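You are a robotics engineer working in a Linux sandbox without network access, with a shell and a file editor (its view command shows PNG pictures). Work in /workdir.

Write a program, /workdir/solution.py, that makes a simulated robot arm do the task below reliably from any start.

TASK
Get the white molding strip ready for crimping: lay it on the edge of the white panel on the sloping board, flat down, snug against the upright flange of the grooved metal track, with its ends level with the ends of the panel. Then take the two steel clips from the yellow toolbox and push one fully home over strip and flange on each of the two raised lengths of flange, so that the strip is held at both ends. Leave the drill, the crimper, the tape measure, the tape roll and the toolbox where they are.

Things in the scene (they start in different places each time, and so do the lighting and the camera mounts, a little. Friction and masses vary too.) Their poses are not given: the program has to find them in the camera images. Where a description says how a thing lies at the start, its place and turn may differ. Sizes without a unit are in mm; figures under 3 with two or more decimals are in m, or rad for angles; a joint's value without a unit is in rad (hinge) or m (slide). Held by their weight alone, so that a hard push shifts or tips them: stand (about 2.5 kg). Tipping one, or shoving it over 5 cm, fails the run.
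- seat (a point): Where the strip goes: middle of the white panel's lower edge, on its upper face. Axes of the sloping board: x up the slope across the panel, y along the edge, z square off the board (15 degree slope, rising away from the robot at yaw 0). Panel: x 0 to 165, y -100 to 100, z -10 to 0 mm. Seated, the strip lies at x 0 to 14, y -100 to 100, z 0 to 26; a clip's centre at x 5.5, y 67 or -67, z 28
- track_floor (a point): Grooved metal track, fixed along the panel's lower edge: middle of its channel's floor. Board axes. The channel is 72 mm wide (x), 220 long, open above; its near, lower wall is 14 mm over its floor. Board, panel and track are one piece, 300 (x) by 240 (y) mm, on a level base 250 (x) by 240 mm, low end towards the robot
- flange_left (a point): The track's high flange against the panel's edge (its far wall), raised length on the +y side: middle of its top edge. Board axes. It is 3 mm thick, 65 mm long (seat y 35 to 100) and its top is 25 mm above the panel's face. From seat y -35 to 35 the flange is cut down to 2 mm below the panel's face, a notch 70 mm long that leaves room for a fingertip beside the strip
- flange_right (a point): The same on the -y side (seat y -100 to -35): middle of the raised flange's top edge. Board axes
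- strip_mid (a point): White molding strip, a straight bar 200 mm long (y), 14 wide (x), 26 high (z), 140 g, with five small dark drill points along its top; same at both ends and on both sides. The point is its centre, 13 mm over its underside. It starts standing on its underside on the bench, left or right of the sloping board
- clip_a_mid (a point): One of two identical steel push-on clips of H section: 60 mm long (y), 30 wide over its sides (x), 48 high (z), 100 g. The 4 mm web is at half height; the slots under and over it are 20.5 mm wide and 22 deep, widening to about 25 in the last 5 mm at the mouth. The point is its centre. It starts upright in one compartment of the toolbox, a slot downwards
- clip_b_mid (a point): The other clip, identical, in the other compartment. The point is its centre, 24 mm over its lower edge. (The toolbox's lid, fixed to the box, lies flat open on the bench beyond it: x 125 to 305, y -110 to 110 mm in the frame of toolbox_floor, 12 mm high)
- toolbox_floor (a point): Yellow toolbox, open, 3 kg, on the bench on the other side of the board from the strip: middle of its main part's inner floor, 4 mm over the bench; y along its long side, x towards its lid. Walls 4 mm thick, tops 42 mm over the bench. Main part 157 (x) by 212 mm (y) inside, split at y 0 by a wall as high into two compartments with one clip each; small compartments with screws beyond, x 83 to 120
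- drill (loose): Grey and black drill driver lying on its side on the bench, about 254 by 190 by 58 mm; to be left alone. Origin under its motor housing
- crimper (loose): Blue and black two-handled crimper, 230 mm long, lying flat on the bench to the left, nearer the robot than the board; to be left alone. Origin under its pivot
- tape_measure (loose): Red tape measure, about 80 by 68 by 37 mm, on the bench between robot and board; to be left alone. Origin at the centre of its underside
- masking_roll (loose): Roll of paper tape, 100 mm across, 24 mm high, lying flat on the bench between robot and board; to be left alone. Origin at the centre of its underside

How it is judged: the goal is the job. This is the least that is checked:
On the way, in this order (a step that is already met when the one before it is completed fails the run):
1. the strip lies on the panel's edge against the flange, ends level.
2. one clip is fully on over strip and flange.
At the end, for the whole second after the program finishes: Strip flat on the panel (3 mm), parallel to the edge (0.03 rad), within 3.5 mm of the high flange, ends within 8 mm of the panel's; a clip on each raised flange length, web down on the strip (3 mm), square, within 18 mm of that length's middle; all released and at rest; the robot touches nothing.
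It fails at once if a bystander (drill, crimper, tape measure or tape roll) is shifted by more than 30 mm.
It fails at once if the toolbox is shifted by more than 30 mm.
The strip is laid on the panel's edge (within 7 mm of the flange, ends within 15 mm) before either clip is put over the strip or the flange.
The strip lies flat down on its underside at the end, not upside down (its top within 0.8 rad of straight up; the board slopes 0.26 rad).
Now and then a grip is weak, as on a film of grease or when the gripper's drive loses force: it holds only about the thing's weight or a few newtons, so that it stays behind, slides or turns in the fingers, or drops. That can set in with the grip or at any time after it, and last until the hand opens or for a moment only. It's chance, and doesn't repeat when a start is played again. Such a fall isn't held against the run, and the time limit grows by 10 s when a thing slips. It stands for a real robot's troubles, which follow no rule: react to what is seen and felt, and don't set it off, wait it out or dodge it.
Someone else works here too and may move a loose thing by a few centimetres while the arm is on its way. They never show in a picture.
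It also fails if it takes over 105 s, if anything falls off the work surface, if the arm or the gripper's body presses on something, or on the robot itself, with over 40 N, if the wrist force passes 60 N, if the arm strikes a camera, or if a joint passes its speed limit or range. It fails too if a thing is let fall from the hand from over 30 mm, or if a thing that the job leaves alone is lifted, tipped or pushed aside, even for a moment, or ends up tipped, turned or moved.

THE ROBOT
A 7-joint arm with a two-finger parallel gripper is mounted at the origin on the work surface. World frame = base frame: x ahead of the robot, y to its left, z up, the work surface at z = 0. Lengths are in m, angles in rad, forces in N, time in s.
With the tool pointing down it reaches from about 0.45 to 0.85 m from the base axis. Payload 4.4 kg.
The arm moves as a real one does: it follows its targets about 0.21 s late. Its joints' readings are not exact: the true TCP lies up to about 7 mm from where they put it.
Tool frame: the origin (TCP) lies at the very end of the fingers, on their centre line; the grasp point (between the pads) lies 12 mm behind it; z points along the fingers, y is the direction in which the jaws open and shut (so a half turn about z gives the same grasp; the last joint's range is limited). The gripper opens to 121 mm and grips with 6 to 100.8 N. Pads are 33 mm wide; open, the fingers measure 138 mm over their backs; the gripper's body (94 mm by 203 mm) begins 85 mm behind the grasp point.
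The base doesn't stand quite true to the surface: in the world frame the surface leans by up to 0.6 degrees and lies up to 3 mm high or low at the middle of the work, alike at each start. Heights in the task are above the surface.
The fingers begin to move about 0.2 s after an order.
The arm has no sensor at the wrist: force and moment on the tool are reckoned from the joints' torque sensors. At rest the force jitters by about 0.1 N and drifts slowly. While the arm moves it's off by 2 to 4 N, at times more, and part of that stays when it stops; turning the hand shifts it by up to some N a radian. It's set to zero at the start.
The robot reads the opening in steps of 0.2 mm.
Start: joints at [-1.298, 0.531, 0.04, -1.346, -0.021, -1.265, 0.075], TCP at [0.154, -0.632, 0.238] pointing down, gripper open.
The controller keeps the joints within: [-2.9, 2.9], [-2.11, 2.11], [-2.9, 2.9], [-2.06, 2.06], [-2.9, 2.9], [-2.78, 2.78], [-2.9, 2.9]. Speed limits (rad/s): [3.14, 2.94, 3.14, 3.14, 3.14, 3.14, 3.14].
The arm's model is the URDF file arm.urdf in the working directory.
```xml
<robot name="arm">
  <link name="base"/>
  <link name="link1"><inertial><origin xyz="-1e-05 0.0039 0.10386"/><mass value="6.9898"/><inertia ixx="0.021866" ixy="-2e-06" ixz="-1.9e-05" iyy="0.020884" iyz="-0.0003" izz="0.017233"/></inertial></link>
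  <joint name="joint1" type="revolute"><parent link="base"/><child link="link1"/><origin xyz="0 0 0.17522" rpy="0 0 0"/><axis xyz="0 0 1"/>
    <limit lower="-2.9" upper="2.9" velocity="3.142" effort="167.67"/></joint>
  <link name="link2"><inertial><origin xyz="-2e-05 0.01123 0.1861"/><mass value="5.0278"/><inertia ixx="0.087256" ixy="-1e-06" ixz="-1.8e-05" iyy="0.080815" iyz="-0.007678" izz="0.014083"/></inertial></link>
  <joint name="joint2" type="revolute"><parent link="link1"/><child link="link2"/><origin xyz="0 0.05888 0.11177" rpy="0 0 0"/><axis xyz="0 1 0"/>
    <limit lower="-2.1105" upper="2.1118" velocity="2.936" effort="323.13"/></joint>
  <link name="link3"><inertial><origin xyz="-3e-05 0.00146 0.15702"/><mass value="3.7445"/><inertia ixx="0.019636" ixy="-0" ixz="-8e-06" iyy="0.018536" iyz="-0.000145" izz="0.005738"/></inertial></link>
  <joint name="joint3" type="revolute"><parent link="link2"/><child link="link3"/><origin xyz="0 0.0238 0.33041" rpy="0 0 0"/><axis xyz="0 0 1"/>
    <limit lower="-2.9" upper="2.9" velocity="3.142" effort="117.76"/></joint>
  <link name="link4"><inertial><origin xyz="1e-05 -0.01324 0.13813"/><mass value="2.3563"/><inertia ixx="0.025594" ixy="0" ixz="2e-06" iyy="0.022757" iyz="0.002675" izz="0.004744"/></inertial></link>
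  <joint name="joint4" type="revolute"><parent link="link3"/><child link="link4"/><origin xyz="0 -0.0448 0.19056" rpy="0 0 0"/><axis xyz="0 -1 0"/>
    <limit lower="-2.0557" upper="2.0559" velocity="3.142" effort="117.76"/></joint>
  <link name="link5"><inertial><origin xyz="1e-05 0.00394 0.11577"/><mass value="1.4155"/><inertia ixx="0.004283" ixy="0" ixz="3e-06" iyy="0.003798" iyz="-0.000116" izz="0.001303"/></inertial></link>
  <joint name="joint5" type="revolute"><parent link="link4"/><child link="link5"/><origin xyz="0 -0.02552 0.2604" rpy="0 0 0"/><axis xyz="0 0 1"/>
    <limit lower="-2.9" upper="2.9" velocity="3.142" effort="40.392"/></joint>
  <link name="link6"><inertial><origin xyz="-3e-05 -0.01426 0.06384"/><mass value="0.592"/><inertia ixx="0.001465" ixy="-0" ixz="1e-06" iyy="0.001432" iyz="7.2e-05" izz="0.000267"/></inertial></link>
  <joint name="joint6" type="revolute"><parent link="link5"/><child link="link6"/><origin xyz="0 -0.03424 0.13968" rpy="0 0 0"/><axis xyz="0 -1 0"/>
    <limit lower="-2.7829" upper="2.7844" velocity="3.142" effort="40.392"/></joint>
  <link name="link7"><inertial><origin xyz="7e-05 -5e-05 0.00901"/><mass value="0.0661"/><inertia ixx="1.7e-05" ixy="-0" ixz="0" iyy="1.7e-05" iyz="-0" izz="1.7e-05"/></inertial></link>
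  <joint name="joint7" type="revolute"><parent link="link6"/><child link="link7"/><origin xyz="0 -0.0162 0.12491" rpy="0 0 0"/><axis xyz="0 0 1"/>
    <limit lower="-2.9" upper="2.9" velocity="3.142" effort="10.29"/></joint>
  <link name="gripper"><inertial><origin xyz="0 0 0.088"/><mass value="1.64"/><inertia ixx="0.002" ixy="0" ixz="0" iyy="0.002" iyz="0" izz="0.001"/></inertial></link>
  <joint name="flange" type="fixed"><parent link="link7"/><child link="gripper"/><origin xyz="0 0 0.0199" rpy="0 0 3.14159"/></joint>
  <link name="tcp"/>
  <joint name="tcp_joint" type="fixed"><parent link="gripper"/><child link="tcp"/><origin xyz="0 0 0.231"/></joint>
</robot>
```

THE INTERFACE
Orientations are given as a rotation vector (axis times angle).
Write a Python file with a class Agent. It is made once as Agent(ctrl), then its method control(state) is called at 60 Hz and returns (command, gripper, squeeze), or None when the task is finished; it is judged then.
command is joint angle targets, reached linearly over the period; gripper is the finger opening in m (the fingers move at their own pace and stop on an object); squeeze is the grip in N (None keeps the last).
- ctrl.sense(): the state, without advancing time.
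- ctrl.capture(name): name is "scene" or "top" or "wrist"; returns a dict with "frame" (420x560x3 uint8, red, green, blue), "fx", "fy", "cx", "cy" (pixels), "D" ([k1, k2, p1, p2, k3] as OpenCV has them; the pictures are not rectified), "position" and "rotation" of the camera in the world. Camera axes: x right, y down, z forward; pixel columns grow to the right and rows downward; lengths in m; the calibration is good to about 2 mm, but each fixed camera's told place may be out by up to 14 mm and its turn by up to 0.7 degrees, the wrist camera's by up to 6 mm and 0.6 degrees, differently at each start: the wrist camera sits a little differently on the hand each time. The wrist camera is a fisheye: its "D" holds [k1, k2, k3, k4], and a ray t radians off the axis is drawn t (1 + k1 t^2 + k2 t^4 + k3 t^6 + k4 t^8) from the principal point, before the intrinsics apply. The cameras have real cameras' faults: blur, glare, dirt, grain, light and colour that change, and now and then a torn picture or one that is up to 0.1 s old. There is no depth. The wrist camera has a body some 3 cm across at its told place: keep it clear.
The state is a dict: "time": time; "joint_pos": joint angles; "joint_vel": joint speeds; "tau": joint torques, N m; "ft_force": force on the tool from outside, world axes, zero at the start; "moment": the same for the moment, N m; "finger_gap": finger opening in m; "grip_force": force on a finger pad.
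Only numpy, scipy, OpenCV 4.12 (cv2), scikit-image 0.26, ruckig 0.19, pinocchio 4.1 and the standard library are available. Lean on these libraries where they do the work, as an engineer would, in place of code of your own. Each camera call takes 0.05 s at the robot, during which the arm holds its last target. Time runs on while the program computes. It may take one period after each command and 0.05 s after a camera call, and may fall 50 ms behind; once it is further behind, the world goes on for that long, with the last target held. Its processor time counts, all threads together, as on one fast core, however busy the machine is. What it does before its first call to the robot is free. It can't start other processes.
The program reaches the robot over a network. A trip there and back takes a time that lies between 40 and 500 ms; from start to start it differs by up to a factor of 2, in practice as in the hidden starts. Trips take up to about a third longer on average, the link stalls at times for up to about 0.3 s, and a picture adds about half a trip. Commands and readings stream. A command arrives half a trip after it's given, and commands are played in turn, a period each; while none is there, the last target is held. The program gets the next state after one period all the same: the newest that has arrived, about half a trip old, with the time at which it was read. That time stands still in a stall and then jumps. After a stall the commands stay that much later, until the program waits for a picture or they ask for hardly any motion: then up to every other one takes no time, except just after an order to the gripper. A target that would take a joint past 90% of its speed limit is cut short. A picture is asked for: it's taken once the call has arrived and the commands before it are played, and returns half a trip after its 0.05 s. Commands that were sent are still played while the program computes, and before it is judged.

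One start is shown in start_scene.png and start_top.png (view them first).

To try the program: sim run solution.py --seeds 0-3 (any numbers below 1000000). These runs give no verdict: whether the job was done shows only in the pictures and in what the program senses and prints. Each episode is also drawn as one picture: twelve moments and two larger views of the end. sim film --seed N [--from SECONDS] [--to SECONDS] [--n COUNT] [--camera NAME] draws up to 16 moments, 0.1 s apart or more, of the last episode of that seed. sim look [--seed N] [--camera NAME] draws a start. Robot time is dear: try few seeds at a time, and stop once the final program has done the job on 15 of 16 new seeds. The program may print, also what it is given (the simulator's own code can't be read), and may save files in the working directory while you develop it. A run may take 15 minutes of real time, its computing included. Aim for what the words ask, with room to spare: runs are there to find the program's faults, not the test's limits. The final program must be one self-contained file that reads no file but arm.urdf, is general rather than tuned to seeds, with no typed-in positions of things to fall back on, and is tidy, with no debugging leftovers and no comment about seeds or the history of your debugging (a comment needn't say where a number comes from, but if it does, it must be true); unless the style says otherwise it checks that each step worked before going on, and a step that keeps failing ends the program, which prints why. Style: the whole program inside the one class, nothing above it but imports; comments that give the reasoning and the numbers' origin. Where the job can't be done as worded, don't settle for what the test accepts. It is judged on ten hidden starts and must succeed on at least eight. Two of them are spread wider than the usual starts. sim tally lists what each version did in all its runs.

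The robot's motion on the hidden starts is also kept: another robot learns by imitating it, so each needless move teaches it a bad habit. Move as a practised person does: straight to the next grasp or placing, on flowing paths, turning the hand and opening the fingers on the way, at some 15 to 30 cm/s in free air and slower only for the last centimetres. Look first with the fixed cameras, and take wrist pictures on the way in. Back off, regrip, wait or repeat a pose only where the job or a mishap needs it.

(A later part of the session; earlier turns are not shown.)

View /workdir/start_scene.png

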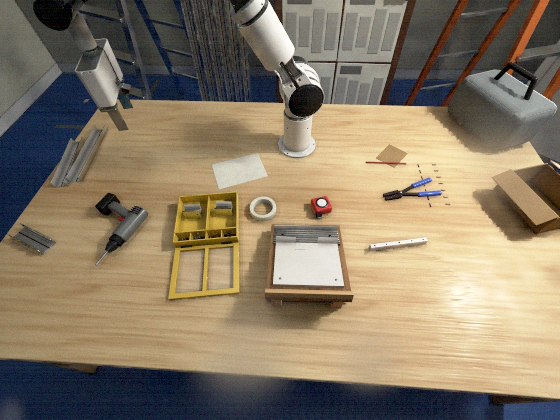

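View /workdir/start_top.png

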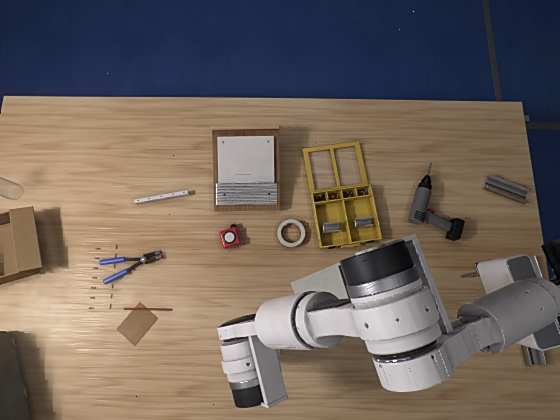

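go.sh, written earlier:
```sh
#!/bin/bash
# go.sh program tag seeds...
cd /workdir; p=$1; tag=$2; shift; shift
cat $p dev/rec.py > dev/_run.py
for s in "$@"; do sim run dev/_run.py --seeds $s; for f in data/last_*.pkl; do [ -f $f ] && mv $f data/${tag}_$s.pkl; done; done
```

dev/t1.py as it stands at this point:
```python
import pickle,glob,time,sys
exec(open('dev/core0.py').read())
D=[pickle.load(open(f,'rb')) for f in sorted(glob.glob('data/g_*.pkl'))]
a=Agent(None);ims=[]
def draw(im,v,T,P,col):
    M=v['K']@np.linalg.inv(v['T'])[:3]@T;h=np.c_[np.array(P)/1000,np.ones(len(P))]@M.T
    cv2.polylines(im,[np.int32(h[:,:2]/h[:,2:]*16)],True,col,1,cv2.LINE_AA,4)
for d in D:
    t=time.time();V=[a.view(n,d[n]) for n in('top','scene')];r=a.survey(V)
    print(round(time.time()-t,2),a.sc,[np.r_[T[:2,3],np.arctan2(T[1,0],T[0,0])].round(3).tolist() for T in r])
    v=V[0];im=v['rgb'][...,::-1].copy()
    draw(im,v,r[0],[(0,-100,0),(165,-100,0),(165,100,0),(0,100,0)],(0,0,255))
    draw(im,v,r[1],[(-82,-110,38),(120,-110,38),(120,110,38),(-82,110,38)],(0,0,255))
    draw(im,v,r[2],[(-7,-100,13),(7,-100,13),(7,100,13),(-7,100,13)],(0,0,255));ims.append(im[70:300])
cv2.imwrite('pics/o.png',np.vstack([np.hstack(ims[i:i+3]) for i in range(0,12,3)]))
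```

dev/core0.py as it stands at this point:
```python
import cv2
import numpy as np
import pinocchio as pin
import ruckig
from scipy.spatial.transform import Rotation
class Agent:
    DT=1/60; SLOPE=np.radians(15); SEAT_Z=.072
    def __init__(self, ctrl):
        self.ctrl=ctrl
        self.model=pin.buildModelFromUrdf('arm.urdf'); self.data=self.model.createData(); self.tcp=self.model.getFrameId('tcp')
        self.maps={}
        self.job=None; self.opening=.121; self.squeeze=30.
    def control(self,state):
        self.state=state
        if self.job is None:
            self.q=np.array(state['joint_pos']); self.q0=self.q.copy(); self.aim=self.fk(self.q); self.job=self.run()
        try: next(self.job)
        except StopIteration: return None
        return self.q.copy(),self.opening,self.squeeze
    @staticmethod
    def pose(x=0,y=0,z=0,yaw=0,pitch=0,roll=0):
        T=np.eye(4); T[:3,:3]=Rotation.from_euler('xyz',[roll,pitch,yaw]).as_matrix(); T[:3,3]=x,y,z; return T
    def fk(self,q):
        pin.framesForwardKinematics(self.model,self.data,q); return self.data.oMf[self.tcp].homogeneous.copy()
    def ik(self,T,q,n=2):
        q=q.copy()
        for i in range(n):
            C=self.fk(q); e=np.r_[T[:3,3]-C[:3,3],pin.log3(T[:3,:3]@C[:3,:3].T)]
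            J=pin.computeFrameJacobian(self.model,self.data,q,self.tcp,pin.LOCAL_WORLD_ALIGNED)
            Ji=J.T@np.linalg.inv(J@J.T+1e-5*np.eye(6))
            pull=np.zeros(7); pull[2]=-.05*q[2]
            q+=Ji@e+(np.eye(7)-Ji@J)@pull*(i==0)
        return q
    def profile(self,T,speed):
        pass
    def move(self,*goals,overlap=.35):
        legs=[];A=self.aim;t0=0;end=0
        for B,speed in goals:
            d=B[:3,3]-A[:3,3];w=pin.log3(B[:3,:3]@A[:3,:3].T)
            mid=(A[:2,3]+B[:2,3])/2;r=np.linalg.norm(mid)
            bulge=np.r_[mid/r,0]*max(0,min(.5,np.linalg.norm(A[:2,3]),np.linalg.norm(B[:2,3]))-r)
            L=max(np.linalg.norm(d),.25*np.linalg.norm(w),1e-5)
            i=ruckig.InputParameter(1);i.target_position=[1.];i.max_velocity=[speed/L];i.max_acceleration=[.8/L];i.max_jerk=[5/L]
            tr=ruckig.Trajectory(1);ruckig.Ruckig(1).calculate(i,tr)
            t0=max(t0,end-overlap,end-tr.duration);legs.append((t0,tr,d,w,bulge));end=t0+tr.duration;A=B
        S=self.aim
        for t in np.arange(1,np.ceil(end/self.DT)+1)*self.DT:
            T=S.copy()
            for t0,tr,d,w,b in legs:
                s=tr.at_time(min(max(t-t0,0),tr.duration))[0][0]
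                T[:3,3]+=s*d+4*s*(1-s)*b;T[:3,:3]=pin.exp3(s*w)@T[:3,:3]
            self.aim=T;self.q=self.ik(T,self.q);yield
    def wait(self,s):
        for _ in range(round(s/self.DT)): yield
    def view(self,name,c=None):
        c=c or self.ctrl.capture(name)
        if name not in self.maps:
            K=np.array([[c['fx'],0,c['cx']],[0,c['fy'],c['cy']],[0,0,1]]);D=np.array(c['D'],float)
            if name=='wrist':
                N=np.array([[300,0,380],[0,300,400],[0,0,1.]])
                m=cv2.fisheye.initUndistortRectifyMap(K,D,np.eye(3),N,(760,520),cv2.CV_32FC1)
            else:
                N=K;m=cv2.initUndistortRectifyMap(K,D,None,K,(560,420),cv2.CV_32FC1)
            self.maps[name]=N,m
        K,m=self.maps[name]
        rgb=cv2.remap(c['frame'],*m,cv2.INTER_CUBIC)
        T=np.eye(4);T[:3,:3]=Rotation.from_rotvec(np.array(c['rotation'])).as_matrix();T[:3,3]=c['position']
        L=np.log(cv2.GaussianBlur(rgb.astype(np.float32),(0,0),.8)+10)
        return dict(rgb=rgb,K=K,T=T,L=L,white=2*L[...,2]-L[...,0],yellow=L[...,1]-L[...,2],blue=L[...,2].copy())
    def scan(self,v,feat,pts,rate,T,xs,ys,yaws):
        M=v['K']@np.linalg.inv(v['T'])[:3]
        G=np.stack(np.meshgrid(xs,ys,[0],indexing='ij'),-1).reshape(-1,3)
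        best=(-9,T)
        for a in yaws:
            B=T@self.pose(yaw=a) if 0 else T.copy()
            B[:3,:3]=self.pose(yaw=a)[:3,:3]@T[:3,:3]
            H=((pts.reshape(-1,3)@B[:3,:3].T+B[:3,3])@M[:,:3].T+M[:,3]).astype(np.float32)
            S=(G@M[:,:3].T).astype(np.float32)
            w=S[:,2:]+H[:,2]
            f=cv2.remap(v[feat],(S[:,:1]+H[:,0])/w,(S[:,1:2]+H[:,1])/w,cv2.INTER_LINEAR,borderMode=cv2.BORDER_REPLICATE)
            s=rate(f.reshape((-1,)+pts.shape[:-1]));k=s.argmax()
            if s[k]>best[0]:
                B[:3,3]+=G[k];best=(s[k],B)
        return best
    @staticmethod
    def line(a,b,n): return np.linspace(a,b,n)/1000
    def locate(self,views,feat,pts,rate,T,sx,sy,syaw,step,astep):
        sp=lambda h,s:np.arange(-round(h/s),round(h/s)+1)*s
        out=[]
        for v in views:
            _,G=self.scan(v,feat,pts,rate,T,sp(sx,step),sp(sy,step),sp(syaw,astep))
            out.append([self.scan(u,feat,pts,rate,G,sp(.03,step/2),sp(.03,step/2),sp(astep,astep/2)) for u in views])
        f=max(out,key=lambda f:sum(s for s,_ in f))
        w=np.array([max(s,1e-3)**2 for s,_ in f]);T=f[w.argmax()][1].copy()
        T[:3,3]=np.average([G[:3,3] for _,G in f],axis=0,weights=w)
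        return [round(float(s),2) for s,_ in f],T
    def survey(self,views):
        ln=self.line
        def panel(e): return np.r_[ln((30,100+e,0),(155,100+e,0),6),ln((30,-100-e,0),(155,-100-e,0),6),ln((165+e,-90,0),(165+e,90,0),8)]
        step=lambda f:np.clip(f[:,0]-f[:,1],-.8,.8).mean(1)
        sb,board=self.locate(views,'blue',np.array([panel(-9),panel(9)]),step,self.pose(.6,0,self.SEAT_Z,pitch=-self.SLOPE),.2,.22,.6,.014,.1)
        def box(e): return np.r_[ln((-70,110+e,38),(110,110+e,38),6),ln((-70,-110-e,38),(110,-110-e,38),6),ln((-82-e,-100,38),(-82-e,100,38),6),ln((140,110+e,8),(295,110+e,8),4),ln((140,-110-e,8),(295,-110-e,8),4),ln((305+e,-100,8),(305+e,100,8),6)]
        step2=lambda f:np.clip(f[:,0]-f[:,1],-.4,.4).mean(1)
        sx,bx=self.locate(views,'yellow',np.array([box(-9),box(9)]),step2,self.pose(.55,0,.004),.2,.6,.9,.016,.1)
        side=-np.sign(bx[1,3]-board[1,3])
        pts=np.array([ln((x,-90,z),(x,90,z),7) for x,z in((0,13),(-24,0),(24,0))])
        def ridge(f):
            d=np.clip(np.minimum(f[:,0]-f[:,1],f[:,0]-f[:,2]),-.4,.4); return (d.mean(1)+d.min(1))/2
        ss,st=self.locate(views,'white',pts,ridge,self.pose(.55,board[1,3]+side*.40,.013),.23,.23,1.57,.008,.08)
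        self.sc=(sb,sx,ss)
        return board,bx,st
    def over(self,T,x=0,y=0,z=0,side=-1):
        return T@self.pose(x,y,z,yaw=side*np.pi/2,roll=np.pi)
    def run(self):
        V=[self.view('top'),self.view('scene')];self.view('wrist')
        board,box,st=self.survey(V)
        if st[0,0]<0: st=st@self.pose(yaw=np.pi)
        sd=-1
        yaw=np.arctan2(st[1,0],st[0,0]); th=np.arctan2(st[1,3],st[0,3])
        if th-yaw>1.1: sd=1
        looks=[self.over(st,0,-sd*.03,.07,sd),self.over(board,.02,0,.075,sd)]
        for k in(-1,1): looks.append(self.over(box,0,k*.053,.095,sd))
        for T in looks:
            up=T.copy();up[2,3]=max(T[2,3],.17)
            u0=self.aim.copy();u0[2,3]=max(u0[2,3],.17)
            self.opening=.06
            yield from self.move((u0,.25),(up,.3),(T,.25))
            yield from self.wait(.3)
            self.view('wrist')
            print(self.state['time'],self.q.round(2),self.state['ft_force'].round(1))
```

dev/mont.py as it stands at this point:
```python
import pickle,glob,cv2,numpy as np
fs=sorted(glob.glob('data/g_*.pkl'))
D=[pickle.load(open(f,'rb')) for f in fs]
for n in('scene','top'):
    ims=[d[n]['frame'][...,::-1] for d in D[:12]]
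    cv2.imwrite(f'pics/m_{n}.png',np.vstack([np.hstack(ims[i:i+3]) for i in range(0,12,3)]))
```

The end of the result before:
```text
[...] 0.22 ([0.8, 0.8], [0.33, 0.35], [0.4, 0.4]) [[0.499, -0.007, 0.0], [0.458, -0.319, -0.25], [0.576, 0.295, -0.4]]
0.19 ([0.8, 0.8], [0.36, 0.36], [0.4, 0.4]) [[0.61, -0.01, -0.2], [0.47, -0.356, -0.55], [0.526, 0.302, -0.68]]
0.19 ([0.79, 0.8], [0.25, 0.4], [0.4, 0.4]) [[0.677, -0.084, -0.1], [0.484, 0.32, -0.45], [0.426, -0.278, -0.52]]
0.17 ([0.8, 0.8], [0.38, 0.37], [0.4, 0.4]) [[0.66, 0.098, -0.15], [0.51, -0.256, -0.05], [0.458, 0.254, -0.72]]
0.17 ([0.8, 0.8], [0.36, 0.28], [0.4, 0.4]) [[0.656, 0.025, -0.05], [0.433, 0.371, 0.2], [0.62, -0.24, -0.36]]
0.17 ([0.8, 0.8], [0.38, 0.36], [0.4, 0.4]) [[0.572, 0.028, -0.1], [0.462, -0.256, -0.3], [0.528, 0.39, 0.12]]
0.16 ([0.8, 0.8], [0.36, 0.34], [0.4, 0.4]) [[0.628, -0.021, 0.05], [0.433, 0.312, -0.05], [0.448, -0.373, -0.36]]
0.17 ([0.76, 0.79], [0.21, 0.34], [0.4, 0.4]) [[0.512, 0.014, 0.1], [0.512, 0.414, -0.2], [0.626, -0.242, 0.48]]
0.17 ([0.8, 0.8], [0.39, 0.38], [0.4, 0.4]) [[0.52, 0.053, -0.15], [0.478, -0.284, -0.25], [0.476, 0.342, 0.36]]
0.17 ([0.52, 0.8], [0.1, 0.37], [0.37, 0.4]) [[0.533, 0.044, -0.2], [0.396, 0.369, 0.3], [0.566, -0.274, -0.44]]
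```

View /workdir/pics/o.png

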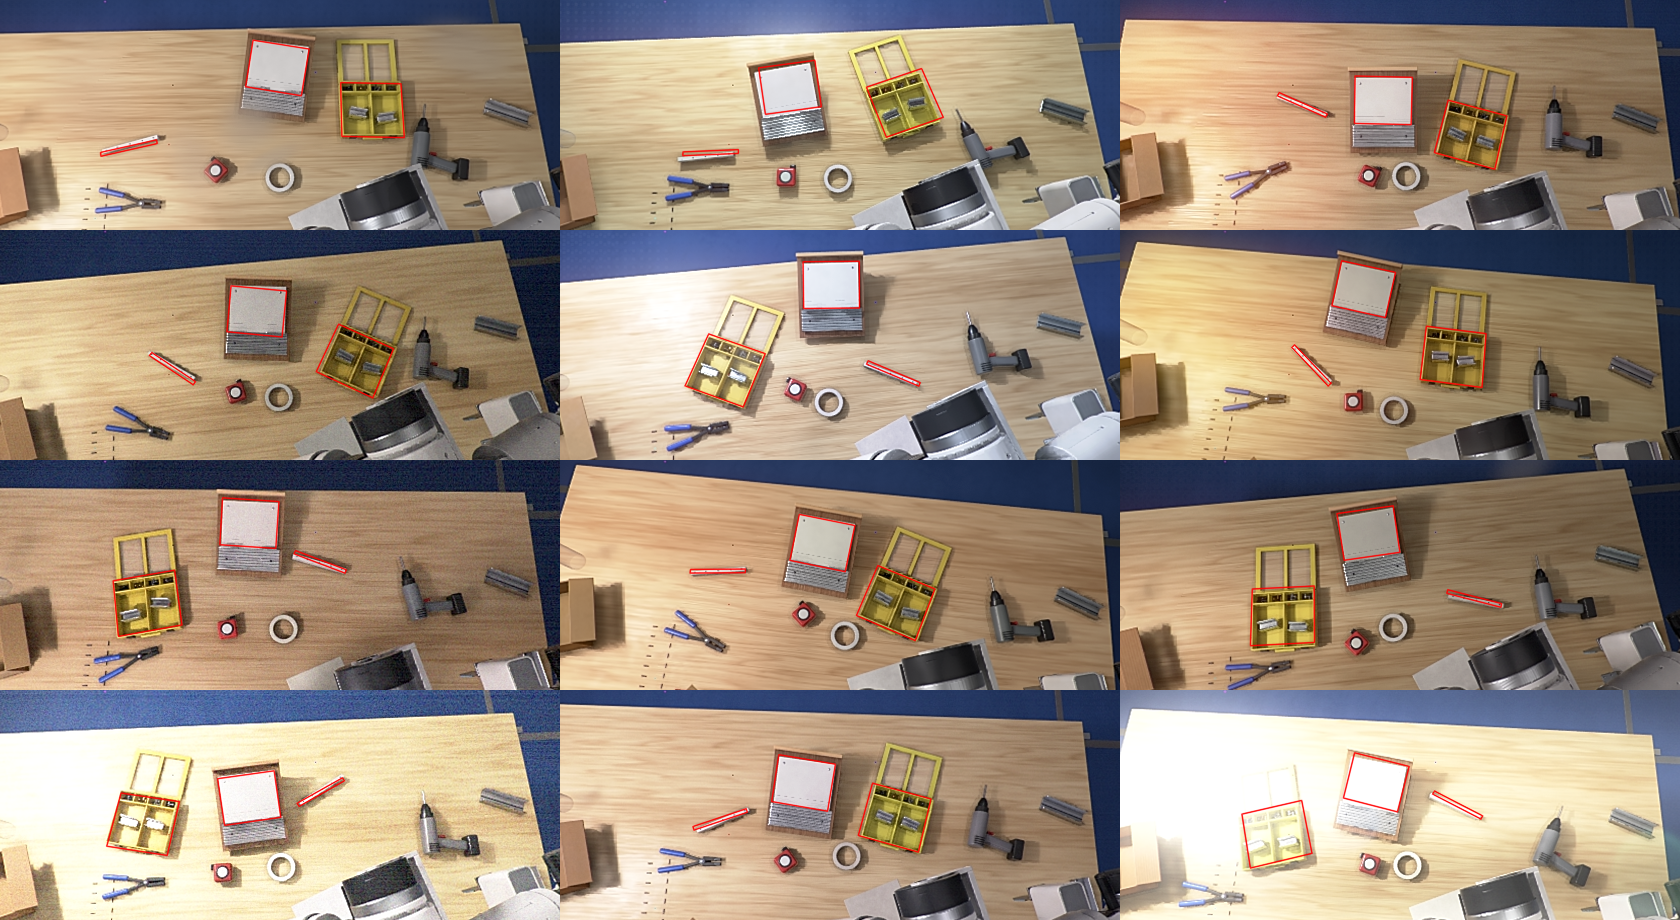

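```bash
cd /workdir; sed -i 's/np.clip(f\[:,0\]-f\[:,1\],-.8,.8)/np.tanh((f[:,0]-f[:,1])\/.8)/; s/np.clip(f\[:,0\]-f\[:,1\],-.4,.4)/np.tanh((f[:,0]-f[:,1])\/.4)/; s/np.clip(np.minimum(f\[:,0\]-f\[:,1\],f\[:,0\]-f\[:,2\]),-.4,.4)/np.tanh(np.minimum(f[:,0]-f[:,1],f[:,0]-f[:,2])\/.5)/' dev/core0.py; time dev/go.sh dev/core0.py look 0 4 6
cat > dev/show.py <<'E'
import pickle,sys
exec(open('dev/core0.py').read())
a=Agent(None);rows=[]
for f in sys.argv[1:]:
    d=pickle.load(open(f,'rb'))
    rows.append([a.view(n,c)['rgb'][150:520,130:680,::-1] for n,c,*_ in d['caps'] if n=='wrist'][1:])
cv2.imwrite('pics/o.png',np.hstack([np.vstack(r) for r in rows]))
E
python dev/show.py data/look_*.pkl
```

View /workdir/pics/o.png

```text
seed 0: ran (17.06 s, 0.22 s of it while the program computed)
  peaks (forces smoothed over 0.04 s; joint_speed as a share of its limit): {'wrist_N': 1.87, 'joint_speed': 0.2}
  printed:
    6.2333 [ 0.85  0.68  0.02 -1.5  -0.02 -0.95  2.21] [-0.5 -1.2 -1.9]
    9.9417 [-0.02  0.46 -0.03 -1.77 -0.02 -0.65  1.69] [ 1.9 -1.5  0.7]
    13.0333 [-0.66  0.78  0.01 -1.26 -0.01 -1.1   0.97] [ 1.7 -0.2 -1.3]
    15.375 [-0.52  0.69 -0.01 -1.46  0.01 -1.    1.09] [ 0.6 -1.5 -2.4]
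seed 0 drawn, picture: /workdir/pics/film_15_0.png
1 run
seed 4: ran (15.09 s, 0.15 s of it while the program computed)
  peaks (forces smoothed over 0.04 s; joint_speed as a share of its limit): {'wrist_N': 2.69, 'joint_speed': 0.24}
  printed:
    5.2833 [ 0.52  0.45  0.06 -1.96 -0.04 -0.74 -0.33] [8.3 2.3 0. ]
    7.9417 [ 0.25  0.49  0.02 -1.72 -0.18 -0.7  -1.02] [7.4 5.2 0.8]
    11.1083 [-0.48  0.57  0.   -1.68 -0.   -0.89 -2.  ] [ 7.6  4.3 -0.6]
    13.4583 [-0.31  0.51 -0.   -1.8   0.   -0.84 -1.83] [ 8.1  4.5 -1.3]
seed 4 drawn, picture: /workdir/pics/film_16_4.png
1 run
seed 6: ran (14.6 s, 0.19 s of it while the program computed)
  peaks (forces smoothed over 0.04 s; joint_speed as a share of its limit): {'wrist_N': 1.7, 'joint_speed': 0.24}
  printed:
    4.6833 [-0.25  0.69  0.   -1.49 -0.   -0.96  1.6 ] [-0.2 -1.3 -1.2]
    7.2833 [ 0.13  0.47 -0.01 -1.74 -0.06 -0.67  1.79] [ 1.4 -1.1  1. ]
    10.3083 [ 0.67  0.49  0.03 -1.82 -0.02 -0.83  2.08] [-2.1  0.4  0. ]
    12.8 [ 0.84  0.57  0.01 -1.67 -0.01 -0.9   2.23] [-1.4  0.1 -0.8]
seed 6 drawn, picture: /workdir/pics/film_17_6.png
1 run

real	0m55.191s
user	0m0.096s
sys	0m0.030s
```

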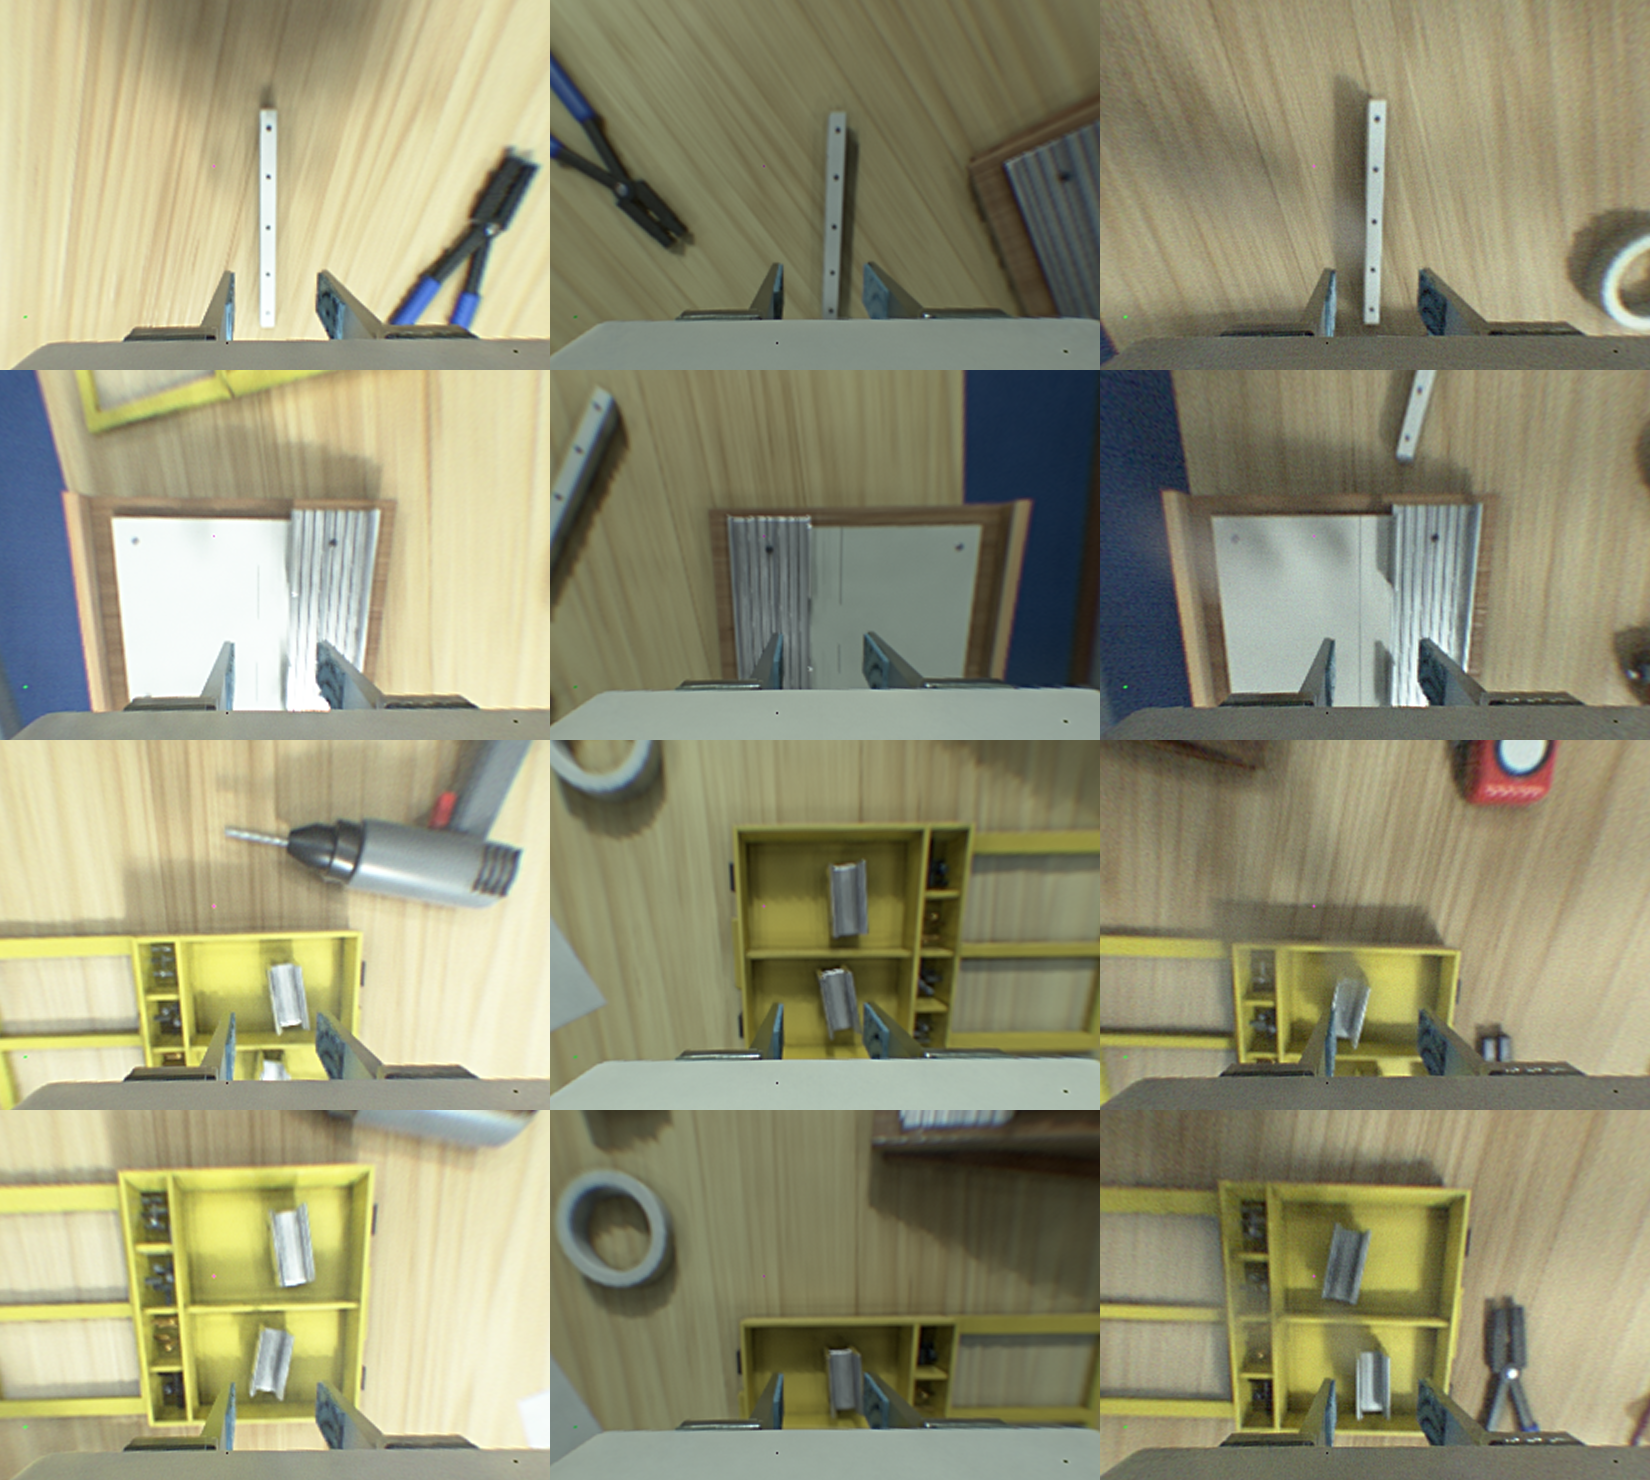

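```bash
cd /workdir; cat > dev/t2.py <<'E'
import pickle,glob,time,sys
exec(open('dev/core0.py').read())
a=Agent(None)
D=[pickle.load(open(f,'rb')) for f in sorted(glob.glob('data/g_*.pkl'))]
def crop(v,T,segs,box,k):
    x0,y0,x1,y1=box
    im=cv2.resize(v['rgb'][y0:y1,x0:x1,::-1],None,fx=k,fy=k,interpolation=cv2.INTER_CUBIC)
    M=v['K']@np.linalg.inv(v['T'])[:3]@T
    for P in segs:
        h=np.c_[np.array(P)/1000,np.ones(len(P))]@M.T
        cv2.polylines(im,[np.int32(((h[:,:2]/h[:,2:]-[x0,y0]+.5)*k-.5)*16)],False,(0,0,255),1,cv2.LINE_AA,4)
    return im
def hand(g):
    S=[[(47,-101,-97),(47,101,-97)]]
    for s in(-1,1): S+=[[(-16.5,s*g/2,-30),(-16.5,s*g/2,0),(16.5,s*g/2,0),(16.5,s*(g/2+8.5),0),(16.5,s*(g/2+8.5),-80)]]
    return S
if __name__=='__main__':
  ims=[]
  for i in(1,5,10):
    d=D[i];v=a.view('wrist',d['wrist']);ims.append(crop(v,a.fk(d['st']['joint_pos']),hand(121),(110,400,680,520),3))
  for s in(0,4):
    d=pickle.load(open(f'data/look_{s}.pkl','rb'));n,c,st,_=d['caps'][3];v=a.view(n,c);print(st['finger_gap']);ims.append(crop(v,a.fk(st['joint_pos']),hand(60),(110,400,680,520),3))
  cv2.imwrite('pics/o.png',np.vstack(ims))
  ims=[]
  for s in(0,4,6):
    d=pickle.load(open(f'data/look_{s}.pkl','rb'));n,c,st,_=d['caps'][4];v=a.view(n,c);ims.append(crop(v,np.eye(4),[],(170,260,580,500),2))
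    n,c,st,_=d['caps'][6];v=a.view(n,c);ims.append(crop(v,np.eye(4),[],(300,360,505,480),4))
  cv2.imwrite('pics/o2.png',np.vstack([np.hstack(ims[i:i+2]) for i in(0,2,4)]))
E
python dev/t2.py
```

View /workdir/pics/o.png

View /workdir/pics/o2.png

```text
0.060016
0.060016
```

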